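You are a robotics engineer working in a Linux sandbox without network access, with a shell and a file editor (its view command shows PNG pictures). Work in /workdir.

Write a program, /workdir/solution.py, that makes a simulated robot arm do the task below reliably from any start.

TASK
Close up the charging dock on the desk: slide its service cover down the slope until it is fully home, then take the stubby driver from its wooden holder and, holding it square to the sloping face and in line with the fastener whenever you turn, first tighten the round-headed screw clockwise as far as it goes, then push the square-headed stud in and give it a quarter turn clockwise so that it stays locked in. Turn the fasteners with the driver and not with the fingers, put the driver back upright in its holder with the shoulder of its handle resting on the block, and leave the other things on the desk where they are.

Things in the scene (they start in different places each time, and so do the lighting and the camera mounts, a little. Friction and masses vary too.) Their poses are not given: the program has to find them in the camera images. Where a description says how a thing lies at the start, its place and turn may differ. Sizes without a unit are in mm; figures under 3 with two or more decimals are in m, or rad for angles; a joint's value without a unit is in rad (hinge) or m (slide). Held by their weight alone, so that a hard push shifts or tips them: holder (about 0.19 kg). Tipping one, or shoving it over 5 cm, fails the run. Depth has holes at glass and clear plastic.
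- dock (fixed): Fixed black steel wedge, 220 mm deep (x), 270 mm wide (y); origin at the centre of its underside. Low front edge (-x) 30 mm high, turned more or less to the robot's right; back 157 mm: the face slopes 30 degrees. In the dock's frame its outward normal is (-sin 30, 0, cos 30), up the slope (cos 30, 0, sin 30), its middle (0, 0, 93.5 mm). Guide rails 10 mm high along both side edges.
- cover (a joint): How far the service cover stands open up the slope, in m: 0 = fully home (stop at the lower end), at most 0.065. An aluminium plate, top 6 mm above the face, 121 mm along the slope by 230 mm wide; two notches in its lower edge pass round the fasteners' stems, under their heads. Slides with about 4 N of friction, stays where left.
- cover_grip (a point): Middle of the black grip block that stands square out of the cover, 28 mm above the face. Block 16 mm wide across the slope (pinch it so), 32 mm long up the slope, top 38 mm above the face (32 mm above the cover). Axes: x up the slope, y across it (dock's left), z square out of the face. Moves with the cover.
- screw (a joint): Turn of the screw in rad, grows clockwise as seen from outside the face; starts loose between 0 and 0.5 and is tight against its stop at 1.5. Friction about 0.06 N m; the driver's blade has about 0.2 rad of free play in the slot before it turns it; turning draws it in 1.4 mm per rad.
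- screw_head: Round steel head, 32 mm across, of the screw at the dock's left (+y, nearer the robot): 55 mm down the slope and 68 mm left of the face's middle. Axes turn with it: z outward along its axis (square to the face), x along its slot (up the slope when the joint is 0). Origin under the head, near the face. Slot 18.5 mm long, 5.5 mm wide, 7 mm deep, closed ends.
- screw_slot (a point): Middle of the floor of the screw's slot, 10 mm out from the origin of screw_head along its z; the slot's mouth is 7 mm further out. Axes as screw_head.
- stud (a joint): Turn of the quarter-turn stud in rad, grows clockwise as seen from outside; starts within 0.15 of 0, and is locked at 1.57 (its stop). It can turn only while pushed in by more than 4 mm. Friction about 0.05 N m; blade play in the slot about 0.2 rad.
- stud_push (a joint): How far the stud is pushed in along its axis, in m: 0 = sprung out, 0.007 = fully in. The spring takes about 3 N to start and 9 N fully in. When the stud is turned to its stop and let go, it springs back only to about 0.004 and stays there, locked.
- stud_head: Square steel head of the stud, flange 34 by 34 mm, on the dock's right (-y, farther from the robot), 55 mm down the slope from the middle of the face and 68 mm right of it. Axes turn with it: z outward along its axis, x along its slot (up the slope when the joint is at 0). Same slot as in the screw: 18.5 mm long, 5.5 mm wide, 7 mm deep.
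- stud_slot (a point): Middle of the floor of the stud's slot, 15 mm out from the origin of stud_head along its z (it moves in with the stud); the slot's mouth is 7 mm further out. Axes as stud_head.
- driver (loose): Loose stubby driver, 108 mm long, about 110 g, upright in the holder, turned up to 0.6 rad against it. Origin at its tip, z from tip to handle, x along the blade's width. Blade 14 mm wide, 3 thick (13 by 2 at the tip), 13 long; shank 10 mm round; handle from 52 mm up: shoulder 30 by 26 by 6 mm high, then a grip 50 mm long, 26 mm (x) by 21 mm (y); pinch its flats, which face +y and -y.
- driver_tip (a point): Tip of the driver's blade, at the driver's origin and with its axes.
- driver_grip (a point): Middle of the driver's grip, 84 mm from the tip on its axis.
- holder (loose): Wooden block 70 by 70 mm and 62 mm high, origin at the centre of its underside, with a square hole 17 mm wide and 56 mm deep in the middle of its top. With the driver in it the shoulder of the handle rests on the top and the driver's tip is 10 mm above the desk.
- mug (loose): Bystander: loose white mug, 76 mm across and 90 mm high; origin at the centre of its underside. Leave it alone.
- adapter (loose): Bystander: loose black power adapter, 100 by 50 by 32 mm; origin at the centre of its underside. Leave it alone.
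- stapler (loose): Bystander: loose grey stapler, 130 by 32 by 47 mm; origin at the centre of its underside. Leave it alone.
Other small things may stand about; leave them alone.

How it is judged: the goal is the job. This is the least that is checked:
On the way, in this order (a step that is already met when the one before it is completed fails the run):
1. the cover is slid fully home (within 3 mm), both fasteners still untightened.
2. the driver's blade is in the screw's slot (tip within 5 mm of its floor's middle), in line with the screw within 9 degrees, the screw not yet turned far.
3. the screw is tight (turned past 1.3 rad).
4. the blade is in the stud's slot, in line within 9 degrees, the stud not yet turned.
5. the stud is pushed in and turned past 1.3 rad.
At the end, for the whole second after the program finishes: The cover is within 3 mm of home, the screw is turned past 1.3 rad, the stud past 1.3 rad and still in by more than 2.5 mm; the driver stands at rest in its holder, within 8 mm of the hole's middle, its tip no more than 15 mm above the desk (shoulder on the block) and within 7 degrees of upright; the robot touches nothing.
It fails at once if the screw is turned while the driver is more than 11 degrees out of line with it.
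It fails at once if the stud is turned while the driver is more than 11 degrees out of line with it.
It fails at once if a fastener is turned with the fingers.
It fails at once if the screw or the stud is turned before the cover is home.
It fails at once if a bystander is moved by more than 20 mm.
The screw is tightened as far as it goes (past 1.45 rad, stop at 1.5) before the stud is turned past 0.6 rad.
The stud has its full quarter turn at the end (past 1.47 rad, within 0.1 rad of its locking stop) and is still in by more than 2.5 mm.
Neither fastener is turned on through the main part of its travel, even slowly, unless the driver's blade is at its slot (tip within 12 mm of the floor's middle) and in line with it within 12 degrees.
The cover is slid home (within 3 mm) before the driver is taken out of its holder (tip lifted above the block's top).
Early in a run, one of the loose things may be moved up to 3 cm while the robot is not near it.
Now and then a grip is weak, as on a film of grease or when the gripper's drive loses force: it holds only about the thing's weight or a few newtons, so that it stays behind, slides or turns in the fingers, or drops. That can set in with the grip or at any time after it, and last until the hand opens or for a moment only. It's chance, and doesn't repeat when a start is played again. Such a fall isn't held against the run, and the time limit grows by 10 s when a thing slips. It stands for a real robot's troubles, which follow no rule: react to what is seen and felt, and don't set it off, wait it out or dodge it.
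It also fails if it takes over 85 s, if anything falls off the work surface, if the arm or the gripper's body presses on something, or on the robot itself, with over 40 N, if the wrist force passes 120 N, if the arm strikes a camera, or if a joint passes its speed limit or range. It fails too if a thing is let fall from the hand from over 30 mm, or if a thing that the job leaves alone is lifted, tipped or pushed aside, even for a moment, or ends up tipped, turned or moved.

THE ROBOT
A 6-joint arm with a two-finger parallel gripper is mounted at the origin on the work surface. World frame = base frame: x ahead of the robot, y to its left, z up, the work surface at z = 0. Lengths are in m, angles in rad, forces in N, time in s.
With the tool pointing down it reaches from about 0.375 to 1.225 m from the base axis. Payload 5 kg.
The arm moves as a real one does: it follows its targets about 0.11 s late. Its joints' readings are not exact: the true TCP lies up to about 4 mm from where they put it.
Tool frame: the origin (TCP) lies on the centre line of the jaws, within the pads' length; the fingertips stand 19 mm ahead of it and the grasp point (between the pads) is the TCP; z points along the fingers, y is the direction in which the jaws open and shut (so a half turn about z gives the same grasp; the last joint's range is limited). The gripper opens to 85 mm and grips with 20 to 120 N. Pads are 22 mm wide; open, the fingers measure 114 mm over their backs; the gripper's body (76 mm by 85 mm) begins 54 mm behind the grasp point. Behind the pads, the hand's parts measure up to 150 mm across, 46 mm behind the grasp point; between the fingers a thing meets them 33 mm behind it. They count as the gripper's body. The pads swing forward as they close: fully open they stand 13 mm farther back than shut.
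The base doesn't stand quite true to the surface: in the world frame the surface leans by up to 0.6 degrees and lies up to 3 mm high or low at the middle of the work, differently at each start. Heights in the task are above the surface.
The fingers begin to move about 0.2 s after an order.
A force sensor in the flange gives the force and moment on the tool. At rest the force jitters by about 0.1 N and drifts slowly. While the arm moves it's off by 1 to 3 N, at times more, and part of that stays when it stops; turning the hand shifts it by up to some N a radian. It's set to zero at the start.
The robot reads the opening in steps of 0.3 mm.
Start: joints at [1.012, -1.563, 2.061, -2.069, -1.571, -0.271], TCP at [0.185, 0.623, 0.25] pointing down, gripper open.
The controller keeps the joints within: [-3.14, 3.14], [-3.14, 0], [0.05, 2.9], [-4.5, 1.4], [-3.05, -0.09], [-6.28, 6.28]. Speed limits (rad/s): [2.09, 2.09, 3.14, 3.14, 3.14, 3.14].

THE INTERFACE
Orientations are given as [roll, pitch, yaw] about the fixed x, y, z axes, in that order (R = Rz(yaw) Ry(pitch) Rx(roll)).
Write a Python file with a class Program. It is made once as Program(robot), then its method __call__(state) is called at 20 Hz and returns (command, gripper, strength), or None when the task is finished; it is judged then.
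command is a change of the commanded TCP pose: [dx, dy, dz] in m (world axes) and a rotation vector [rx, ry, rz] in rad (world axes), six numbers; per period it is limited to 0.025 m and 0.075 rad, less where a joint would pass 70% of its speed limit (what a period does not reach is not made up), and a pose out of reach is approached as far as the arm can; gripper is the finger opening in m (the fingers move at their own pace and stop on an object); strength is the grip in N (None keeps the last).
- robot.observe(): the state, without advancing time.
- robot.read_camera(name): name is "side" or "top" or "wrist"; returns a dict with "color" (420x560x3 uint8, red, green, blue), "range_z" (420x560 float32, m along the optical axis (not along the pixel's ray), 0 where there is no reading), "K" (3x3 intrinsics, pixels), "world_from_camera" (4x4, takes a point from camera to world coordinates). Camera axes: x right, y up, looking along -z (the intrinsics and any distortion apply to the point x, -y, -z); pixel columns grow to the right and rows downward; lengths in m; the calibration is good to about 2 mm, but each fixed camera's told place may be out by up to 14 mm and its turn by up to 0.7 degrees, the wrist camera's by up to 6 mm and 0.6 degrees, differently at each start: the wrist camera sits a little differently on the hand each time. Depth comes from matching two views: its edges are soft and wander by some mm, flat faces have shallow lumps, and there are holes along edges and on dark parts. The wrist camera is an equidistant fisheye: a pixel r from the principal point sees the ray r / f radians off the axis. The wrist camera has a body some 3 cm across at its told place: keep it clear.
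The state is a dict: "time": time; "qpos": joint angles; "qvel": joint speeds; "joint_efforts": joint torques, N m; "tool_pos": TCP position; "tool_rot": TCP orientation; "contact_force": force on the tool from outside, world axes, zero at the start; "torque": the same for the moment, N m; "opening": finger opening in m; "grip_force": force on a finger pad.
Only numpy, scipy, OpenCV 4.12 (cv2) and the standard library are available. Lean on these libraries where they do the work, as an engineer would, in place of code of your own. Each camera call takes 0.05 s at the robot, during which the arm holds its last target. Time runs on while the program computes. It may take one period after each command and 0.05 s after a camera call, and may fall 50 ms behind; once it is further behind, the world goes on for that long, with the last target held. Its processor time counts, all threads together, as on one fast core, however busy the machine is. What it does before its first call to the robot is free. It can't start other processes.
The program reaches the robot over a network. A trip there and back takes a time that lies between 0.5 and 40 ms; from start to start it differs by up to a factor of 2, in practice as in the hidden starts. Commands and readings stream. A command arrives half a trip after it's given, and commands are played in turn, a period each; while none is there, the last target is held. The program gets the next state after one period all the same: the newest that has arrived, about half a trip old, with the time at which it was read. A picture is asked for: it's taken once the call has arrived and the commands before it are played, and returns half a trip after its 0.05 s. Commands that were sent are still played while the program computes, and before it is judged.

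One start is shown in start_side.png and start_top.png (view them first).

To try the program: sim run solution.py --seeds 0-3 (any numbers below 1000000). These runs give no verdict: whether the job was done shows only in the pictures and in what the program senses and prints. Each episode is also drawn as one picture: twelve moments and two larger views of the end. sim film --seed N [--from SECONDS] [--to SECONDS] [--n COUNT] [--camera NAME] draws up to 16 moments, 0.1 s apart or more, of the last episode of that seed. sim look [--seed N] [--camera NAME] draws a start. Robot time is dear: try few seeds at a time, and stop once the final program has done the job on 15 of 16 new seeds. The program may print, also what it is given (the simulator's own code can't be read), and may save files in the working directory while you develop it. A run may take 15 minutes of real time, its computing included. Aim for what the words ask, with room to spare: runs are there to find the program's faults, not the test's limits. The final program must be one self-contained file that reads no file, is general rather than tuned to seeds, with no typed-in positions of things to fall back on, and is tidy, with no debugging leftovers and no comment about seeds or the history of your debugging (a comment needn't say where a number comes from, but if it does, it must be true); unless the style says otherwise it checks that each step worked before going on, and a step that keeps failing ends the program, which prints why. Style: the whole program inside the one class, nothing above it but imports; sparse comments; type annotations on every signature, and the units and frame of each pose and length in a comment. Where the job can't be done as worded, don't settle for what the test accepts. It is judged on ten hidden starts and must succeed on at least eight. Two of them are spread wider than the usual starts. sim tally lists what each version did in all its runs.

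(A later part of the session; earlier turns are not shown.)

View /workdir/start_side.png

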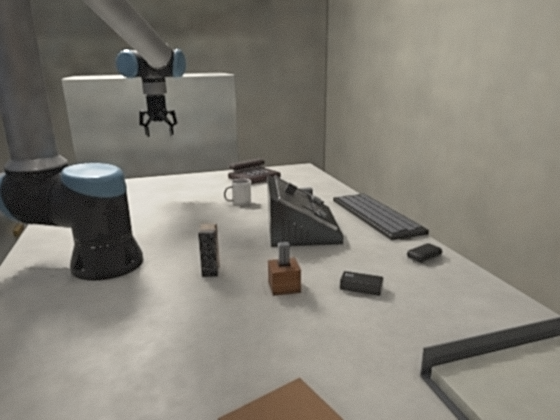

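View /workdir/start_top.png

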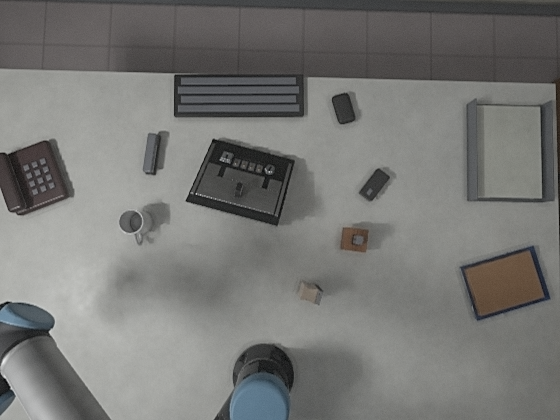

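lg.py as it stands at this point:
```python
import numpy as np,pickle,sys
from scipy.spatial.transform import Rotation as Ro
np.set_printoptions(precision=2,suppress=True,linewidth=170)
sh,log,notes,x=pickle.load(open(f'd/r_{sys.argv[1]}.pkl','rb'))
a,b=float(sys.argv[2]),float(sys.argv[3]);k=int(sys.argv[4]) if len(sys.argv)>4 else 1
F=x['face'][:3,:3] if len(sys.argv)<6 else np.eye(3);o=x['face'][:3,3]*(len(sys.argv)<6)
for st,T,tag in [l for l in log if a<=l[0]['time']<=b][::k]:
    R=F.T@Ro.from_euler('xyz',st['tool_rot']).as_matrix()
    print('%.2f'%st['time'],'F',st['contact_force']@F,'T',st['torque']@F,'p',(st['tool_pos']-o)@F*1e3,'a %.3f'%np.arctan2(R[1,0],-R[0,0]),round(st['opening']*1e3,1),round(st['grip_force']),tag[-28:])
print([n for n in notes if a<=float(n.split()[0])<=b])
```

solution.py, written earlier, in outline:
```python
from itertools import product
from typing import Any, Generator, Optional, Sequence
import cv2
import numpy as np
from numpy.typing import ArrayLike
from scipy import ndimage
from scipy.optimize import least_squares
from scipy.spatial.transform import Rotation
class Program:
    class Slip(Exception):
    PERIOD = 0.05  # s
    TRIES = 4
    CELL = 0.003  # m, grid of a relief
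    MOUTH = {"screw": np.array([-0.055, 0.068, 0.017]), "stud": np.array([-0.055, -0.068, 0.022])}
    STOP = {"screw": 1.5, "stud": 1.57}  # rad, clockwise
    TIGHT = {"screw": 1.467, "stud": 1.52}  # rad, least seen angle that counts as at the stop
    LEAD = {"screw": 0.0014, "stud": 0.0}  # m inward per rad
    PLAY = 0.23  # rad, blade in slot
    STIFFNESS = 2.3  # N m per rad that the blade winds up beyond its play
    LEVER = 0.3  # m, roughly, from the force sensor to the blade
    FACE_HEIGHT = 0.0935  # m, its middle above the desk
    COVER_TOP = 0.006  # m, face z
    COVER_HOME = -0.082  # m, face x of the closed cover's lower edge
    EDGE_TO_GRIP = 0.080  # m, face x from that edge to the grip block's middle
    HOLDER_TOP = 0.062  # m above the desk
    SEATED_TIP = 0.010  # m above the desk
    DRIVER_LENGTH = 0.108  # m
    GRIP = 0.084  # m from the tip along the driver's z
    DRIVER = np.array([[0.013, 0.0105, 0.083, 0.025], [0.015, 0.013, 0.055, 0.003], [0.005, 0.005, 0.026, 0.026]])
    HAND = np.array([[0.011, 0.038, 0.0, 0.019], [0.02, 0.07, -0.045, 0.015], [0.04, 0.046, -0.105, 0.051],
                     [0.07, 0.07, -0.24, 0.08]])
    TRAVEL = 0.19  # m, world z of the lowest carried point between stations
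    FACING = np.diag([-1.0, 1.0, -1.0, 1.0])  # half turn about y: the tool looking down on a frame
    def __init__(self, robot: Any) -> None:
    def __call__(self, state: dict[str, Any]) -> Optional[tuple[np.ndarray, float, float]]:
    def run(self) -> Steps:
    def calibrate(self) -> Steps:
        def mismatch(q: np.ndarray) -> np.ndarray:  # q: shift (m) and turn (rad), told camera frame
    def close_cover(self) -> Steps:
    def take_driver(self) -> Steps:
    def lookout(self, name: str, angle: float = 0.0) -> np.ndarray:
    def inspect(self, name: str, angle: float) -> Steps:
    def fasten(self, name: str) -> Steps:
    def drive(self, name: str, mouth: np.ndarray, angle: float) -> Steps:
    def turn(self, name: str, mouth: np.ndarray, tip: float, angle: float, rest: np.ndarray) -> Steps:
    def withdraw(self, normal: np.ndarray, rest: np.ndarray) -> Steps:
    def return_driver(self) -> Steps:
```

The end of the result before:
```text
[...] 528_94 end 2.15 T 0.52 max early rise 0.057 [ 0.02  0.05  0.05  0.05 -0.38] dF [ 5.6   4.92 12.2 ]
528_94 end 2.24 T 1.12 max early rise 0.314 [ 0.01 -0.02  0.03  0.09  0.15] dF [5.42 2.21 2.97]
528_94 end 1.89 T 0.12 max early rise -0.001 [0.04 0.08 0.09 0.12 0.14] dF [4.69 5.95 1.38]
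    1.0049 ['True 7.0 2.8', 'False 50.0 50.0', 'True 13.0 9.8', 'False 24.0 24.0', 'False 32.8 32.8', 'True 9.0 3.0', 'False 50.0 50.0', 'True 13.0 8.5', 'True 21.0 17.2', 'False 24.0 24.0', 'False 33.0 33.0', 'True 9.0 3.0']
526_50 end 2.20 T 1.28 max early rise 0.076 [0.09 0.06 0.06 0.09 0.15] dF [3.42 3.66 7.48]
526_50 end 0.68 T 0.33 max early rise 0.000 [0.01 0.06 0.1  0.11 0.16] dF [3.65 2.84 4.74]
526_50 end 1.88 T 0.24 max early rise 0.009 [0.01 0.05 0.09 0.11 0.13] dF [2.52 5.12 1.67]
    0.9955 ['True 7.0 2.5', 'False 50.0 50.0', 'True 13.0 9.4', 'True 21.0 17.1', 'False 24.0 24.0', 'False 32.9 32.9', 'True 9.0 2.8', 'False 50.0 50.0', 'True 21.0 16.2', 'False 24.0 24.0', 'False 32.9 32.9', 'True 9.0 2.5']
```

```bash
cd /workdir; python3 lg.py 554_75 22.2 25.6 5 | cut -c1-100 | head -14; python3 lg.py 528_94 46.5 49.2 6| cut -c1-100 | head -9; awk 'length>120' solution.py; python3 - <<'E'
import ast
t=ast.parse(open('solution.py').read())
print([type(n).__name__ for n in t.body])
for f in ast.walk(t):
    if isinstance(f,ast.FunctionDef):
        if f.returns is None or any(a.annotation is None and a.arg!='self' for a in f.args.args): print('unannotated',f.name)
E
sim run solution.py --seeds 100-107 | grep -v drawn
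```

```text
22.23 F [-5.76 -0.87  0.19] T [-0.02  1.2   0.06] p [-55.41  68.17  95.55] a 0.142 19.9 98 fasten/dr
22.54 F [-6.84 -3.12  1.2 ] T [-1.27  1.6   0.16] p [-55.47  67.83  95.61] a 0.367 19.9 98 fasten/dr
22.79 F [-6.95 -2.07  1.14] T [-1.    1.69  0.3 ] p [-55.57  67.63  95.61] a 0.562 19.9 98 fasten/dr
23.09 F [-6.54 -1.29  1.85] T [-0.67  1.63  0.42] p [-55.76  67.44  95.55] a 0.792 19.9 98 fasten/dr
23.34 F [-8.18  0.88  3.51] T [-0.32  1.97  0.54] p [-55.98  67.34  95.5 ] a 1.011 19.9 98 fasten/dr
23.64 F [-6.14  1.53  4.76] T [-0.13  1.54  0.66] p [-56.17  67.3   95.45] a 1.237 19.9 98 fasten/dr
23.94 F [-5.19  2.14  6.71] T [-0.08  1.21  0.8 ] p [-56.31  67.29  95.41] a 1.474 19.9 99 fasten/dr
24.19 F [-5.62  2.26  7.89] T [-0.32  1.11  0.87] p [-56.39  67.23  95.17] a 1.686 19.9 99 fasten/dr
24.49 F [-4.58  2.06 10.61] T [-0.26  0.86  0.98] p [-56.52  67.22  95.1 ] a 1.914 19.9 100 fasten/d
24.74 F [-3.84  1.2  11.91] T [-0.59  0.57  1.04] p [-56.56  67.11  95.04] a 2.047 19.9 100 fasten/d
24.99 F [-3.49  0.94 11.83] T [-0.87  0.54  1.11] p [-56.53  67.01  95.03] a 2.124 19.9 100 fasten/d
25.24 F [-4.53  5.54 13.19] T [0.86 1.21 0.96] p [-56.53  66.87  95.01] a 2.199 19.9 100 fasten/driv
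25.49 F [-4.46  4.57 12.76] T [0.68 1.01 1.08] p [-56.6   67.12  95.02] a 2.233 19.9 100 fasten/driv
['22.4 #held (array([0.5432, 0.    , 0.9765]), np.float64(0.1))', '22.9 #held (array([0.5539, 0.    
46.54 F [-3.99 -5.2  -0.59] T [-0.11  1.98 -0.  ] p [-55.43  67.37  95.28] a 1.459 19.9 98 fasten/dr
46.84 F [-5.73 -6.7  -0.87] T [-0.19  2.74  0.01] p [-55.78  67.3   95.4 ] a 1.549 19.9 98 fasten/dr
47.14 F [-5.84 -5.61 -0.1 ] T [-0.04  2.67  0.05] p [-56.22  67.24  95.45] a 1.639 19.9 98 fasten/dr
47.44 F [-4.77 -5.3  -0.04] T [0.18 2.1  0.21] p [-56.51  67.2   95.43] a 1.729 19.9 98 fasten/drive
47.74 F [-3.51 -7.32  1.29] T [-0.57  1.63  0.39] p [-56.65  67.08  95.43] a 1.819 19.9 98 fasten/dr
48.04 F [-4.44 -7.59  0.04] T [-0.61  1.7   0.71] p [-56.74  66.94  95.45] a 1.909 19.9 98 fasten/dr
48.34 F [-3.77 -5.84  0.14] T [-0.19  1.75  0.85] p [-56.89  66.94  95.43] a 1.999 19.9 99 fasten/dr
48.64 F [-4.39 -6.17 -0.92] T [-0.13  1.65  0.95] p [-57.    66.93  95.44] a 2.089 19.9 99 fasten/dr
48.94 F [-4.84 -6.07  0.37] T [0.04 1.69 0.95] p [-57.09  66.96  95.33] a 2.179 19.9 99 fasten/drive
['ImportFrom', 'ImportFrom', 'Import', 'Import', 'ImportFrom', 'ImportFrom', 'ImportFrom', 'ImportFrom', 'ClassDef']
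seed 100: ran (48.45 s, 1.04 s of it while the program computed)
  peaks (forces smoothed over 0.04 s; joint_speed as a share of its limit): {'wrist_N': 26.82, 'joint_speed': 0.4}
  printed:
    Done at 47.1 s
seed 101: ran (46.81 s, 0.92 s of it while the program computed)
  peaks (forces smoothed over 0.04 s; joint_speed as a share of its limit): {'wrist_N': 17.37, 'joint_speed': 0.44}
  printed:
    Done at 45.5 s
seed 102: ran (47.14 s, 1.27 s of it while the program computed)
  peaks (forces smoothed over 0.04 s; joint_speed as a share of its limit): {'wrist_N': 22.2, 'joint_speed': 0.41}
  printed:
    Done at 45.8 s
seed 103: ran (56.81 s, 1.07 s of it while the program computed)
  peaks (forces smoothed over 0.04 s; joint_speed as a share of its limit): {'wrist_N': 18.24, 'joint_speed': 0.4}
  printed:
    Slip at 17.2 s: the grip has given way
    Done at 55.5 s
seed 104: ran (54.02 s, 0.86 s of it while the program computed)
  peaks (forces smoothed over 0.04 s; joint_speed as a share of its limit): {'wrist_N': 21.7, 'joint_speed': 0.4}
  printed:
    Slip at 16.2 s: the grip has given way
    Done at 52.7 s
seed 105: ran (55.94 s, 0.78 s of it while the program computed)
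  peaks (forces smoothed over 0.04 s; joint_speed as a share of its limit): {'wrist_N': 19.82, 'joint_speed': 0.4}
  printed:
    Slip at 16.9 s: the grip has given way
    Done at 54.5 s
seed 106: ran (47.31 s, 0.5 s of it while the program computed)
  peaks (forces smoothed over 0.04 s; joint_speed as a share of its limit): {'wrist_N': 22.13, 'joint_speed': 0.47}
  printed:
    Done at 45.9 s
seed 107: ran (48.81 s, 0.73 s of it while the program computed)
  peaks (forces smoothed over 0.04 s; joint_speed as a share of its limit): {'wrist_N': 19.37, 'joint_speed': 0.41}
  printed:
    Done at 47.5 s
8 run
```

```bash
cd /workdir; cat > t9.py <<'E'
import pickle,numpy as np,glob,cv2
from solution import Program
from scipy.spatial.transform import Rotation as Ro
np.set_printoptions(precision=2,suppress=True,linewidth=150)
class Rb:
    def read_camera(s,n): return dict(s.c,range_z=(s.c['range_z']/2e4).astype('f4'))
for f in glob.glob('d/r_*.pkl'):
  sh,log,notes,x=pickle.load(open(f,'rb'))
  r=Rb();P=Program(r);P.mount_fix=x['fix'];P.face=x['face'];P.mount=x['mount'];P.depth_scale=x['scale'];print(f,x['fix'][:3,3]*1e3,P.turn_of(x['fix'])*57.3)
  for c in sh:
    if c['by']=='check_hold':
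        r.c=c;s=P.snap();tool=s['pose']@np.linalg.inv(P.mount);h=(np.linalg.inv(P.face)@tool)[2,3]
        if not .13<h<.145: continue
        out=[]
        for xx,z,w in((.013,.029,.013),(0.004,.062,.005)):
            g=P.rectify(s,tool@P.pose((xx,0,z)),(.0008,.02),.0002).mean((1,2));d=np.gradient(cv2.GaussianBlur(g,(0,0),2).ravel());y=(np.arange(len(g))-100)*.2
            a=y[np.argmin(np.where(abs(y+w*1e3)<3,d,0))];b=y[np.argmax(np.where(abs(y-w*1e3)<3,d,0))];out+=[(a+b)/2,b-a]
        print('  ',round(c['t'],1),np.array(out))
  cur=[]
  for st,T,tag in log:
    if 'drive/turn' in tag: cur.append(T)
    elif cur:
        print('   centring in tool frame',np.array([(T[:3,3]-cur[0][:3,3])@T[:3,:2]*1e3 for T in cur[len(cur)//4::len(cur)//4]]).ravel());cur=[]
E
python3 t9.py
```

```text
d/r_554_75.pkl [-0.06 -4.81 -1.56] [-0.16 -0.1  -0.03]
   19.9 [ 0.2 25.2  0.7  9.4]
   28.8 [ 0.2 25.2  0.7  9.4]
   30.0 [ 0.2 25.2  0.6  9.2]
   37.9 [ 0.2 25.2 -0.4  8.8]
   centring in tool frame [-0.25 -0.56 -0.78 -0.75 -1.22 -0.33 -1.38  0.18]
   centring in tool frame [-0.19 -0.43 -0.69 -0.59 -1.11 -0.4 ]
d/r_515_103.pkl [2.96 3.59 1.17] [-0.01  0.23  0.1 ]
   20.3 [ 0.  25.2  0.6  8.8]
   29.5 [ 0.  25.2  0.7  8.6]
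   30.6 [ 0.  25.2  0.8  8.8]
   52.1 [ 0.  25.2  0.6  8.8]
   53.8 [-0.1 25.4  2.3  9.4]
   59.8 [-0.2 25.6  0.2  6.4]
   centring in tool frame [-0.03  0.19  0.14  0.53  0.6   0.84]
   centring in tool frame [0.02 0.17 0.04 0.29 0.16 0.46 0.35 0.58]
   centring in tool frame [ 0.01  0.03  0.   -0.01 -0.    0.01]
d/r_528_94.pkl [ 0.69 -0.79 -0.26] [ 0.02 -0.16 -0.04]
   20.4 [ 0.2 25.2  0.6  8.8]
   42.3 [ 0.  25.2  0.2  8.8]
   44.1 [ 0.1 25.4  0.3  9.4]
   52.6 [ 0.  25.6  0.2  8.8]
   53.8 [ 0.1 25.4  0.2  8.8]
   61.8 [ 0.1 25.4  0.1  9. ]
   centring in tool frame [-0.25 -0.51 -0.77 -0.62 -0.85 -0.6  -0.65 -0.37]
   centring in tool frame [-0.13 -0.5  -0.53 -1.13 -1.03 -1.2  -1.41 -1.15]
   centring in tool frame [-0.09 -0.24 -0.4  -0.39 -0.71 -0.29]
d/r_526_50.pkl [-0.35  3.72  1.21] [-0.28 -0.24 -0.09]
   19.6 [ 0.3 25.   0.5  9. ]
   28.3 [ 0.3 25.   0.6  8.8]
   29.4 [ 0.3 25.   0.6  8.8]
   49.9 [ 0.2 25.2  0.5  9. ]
   57.4 [ 0.2 25.6 -1.   6.4]
   centring in tool frame [-0.07 -0.04 -0.21  0.02 -0.12  0.32 -0.07  0.43]
   centring in tool frame [ 0.    0.06  0.    0.09 -0.02  0.09]
   centring in tool frame [-0.1  -0.24 -0.29 -0.32 -0.41 -0.26 -0.45 -0.23]
```

```bash
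cd /workdir; sim run solution.py --seeds 108-115 | grep -v drawn; sim tally | tail -8; python3 - <<'E'
import cv2,glob,numpy as np
ims=[]
for k in range(100,116):
    im=cv2.imread(sorted(glob.glob(f'pics/film_*_{k}.png'))[-1]);h,w=im.shape[:2]
    t=im[675:,600:][60:330,130:560];wr=cv2.resize(im[675:,:600][50:250,200:400],(130,130));t=t.copy();t[140:,:130]=wr
    cv2.putText(t,str(k),(5,20),0,.7,(0,0,255),2);ims.append(t)
cv2.imwrite('a.png',np.vstack([np.hstack(ims[i:i+4]) for i in range(0,16,4)]))
E
```

View /workdir/a.png

```text
seed 108: ran (48.48 s, 0.7 s of it while the program computed)
  peaks (forces smoothed over 0.04 s; joint_speed as a share of its limit): {'wrist_N': 25.03, 'joint_speed': 0.4}
  printed:
    Done at 47.1 s
seed 109: ran (47.41 s, 0.82 s of it while the program computed)
  peaks (forces smoothed over 0.04 s; joint_speed as a share of its limit): {'wrist_N': 23.68, 'joint_speed': 0.4}
  printed:
    Done at 46.0 s
seed 110: ran (58.03 s, 0.68 s of it while the program computed)
  peaks (forces smoothed over 0.04 s; joint_speed as a share of its limit): {'wrist_N': 17.94, 'joint_speed': 0.41}
  printed:
    Slip at 18.1 s: the grip has given way
    Done at 56.7 s
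seed 111: ran (49.08 s, 0.78 s of it while the program computed)
  peaks (forces smoothed over 0.04 s; joint_speed as a share of its limit): {'wrist_N': 18.15, 'joint_speed': 0.4}
  printed:
    Done at 47.7 s
seed 112: ran (47.68 s, 0.89 s of it while the program computed)
  peaks (forces smoothed over 0.04 s; joint_speed as a share of its limit): {'wrist_N': 21.27, 'joint_speed': 0.4}
  printed:
    Done at 46.3 s
seed 113: ran (53.97 s, 0.99 s of it while the program computed)
  peaks (forces smoothed over 0.04 s; joint_speed as a share of its limit): {'wrist_N': 21.63, 'joint_speed': 0.5}
  printed:
    Slip at 16.1 s: the grip has given way
    Done at 52.5 s
seed 114: ran (48.46 s, 1.24 s of it while the program computed)
  peaks (forces smoothed over 0.04 s; joint_speed as a share of its limit): {'wrist_N': 20.02, 'joint_speed': 0.42}
  printed:
    Done at 47.1 s
seed 115: ran (57.61 s, 1.18 s of it while the program computed)
  peaks (forces smoothed over 0.04 s; joint_speed as a share of its limit): {'wrist_N': 21.36, 'joint_speed': 0.43}
  printed:
    Slip at 17.5 s: the grip has given way
    Done at 56.3 s
8 run
version 19, r31.py: 1 runs, on seeds 31; peak wrist force 23 N, highest fall 1 mm, largest shift of a thing to be left alone 0 mm
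version 20, r33.py: 1 runs, on seeds 33; peak wrist force 26 N, highest fall 56 mm, largest shift of a thing to be left alone 0 mm
version 21, r32.py: 1 runs, on seeds 32; peak wrist force 45 N, highest fall 0 mm, largest shift of a thing to be left alone 0 mm
version 22, r34.py: 1 runs, on seeds 34; peak wrist force 19 N, highest fall 0 mm, largest shift of a thing to be left alone 0 mm
version 23, r33.py: 1 runs, on seeds 33; peak wrist force 26 N, highest fall 68 mm, largest shift of a thing to be left alone 0 mm
version 24, r30.py: 1 runs, on seeds 30; peak wrist force 22 N, highest fall 0 mm, largest shift of a thing to be left alone 0 mm
version 25, r32.py: 1 runs, on seeds 32; peak wrist force 27 N, highest fall 0 mm, largest shift of a thing to be left alone 0 mm
version 26, solution.py as it stands: 16 runs, on seeds 100-115; peak wrist force 27 N, highest fall 0 mm, largest shift of a thing to be left alone 0 mm
```

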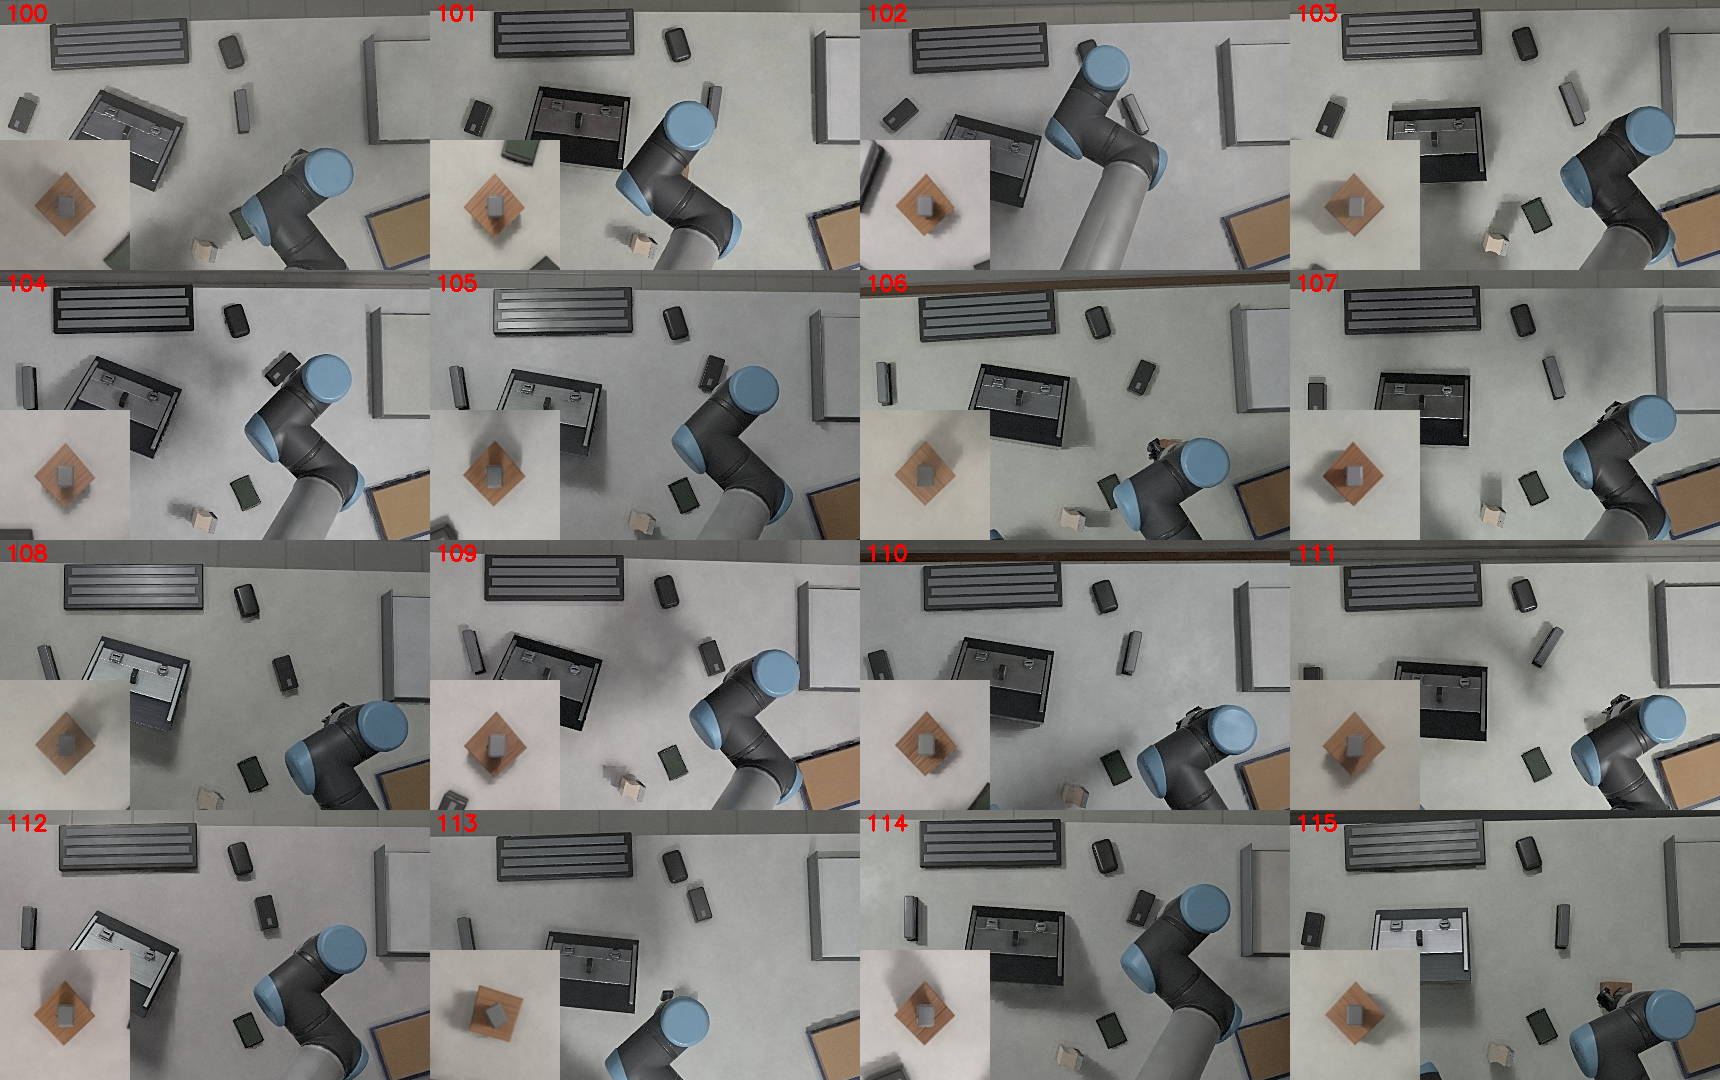

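```bash
cd /workdir; sim tally | cut -c1-190; rm -rf d r*.py sol2.py o*.txt __pycache__; grep -n -i -E 'seed|debug|pickle|open\(' solution.py; wc -l solution.py
```

```text
versions 1-14: 28 runs
version 15, r11.py: 1 runs, on seeds 11; peak wrist force 25 N, highest fall 56 mm, largest shift of a thing to be left alone 0 mm
version 16, r15.py: 1 runs, on seeds 15; peak wrist force 25 N, highest fall 70 mm, largest shift of a thing to be left alone 0 mm
version 17, r.py: 8 runs, on seeds 20-27; peak wrist force 23 N, highest fall 0 mm, largest shift of a thing to be left alone 0 mm
version 18, r30.py: 1 runs, on seeds 30; peak wrist force 18 N, highest fall 0 mm, largest shift of a thing to be left alone 0 mm
version 19, r31.py: 1 runs, on seeds 31; peak wrist force 23 N, highest fall 1 mm, largest shift of a thing to be left alone 0 mm
version 20, r33.py: 1 runs, on seeds 33; peak wrist force 26 N, highest fall 56 mm, largest shift of a thing to be left alone 0 mm
version 21, r32.py: 1 runs, on seeds 32; peak wrist force 45 N, highest fall 0 mm, largest shift of a thing to be left alone 0 mm
version 22, r34.py: 1 runs, on seeds 34; peak wrist force 19 N, highest fall 0 mm, largest shift of a thing to be left alone 0 mm
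version 23, r33.py: 1 runs, on seeds 33; peak wrist force 26 N, highest fall 68 mm, largest shift of a thing to be left alone 0 mm
version 24, r30.py: 1 runs, on seeds 30; peak wrist force 22 N, highest fall 0 mm, largest shift of a thing to be left alone 0 mm
version 25, r32.py: 1 runs, on seeds 32; peak wrist force 27 N, highest fall 0 mm, largest shift of a thing to be left alone 0 mm
version 26, solution.py as it stands: 16 runs, on seeds 100-115; peak wrist force 27 N, highest fall 0 mm, largest shift of a thing to be left alone 0 mm
745:        seed = max(top[::len(top) // 40], key=lambda q: np.sum(np.hypot(*(block[:, :2] - q[:2]).T) < 0.04))
746:        top = top[np.hypot(*(top[:, :2] - seed[:2]).T) < 0.034]
946 solution.py
```

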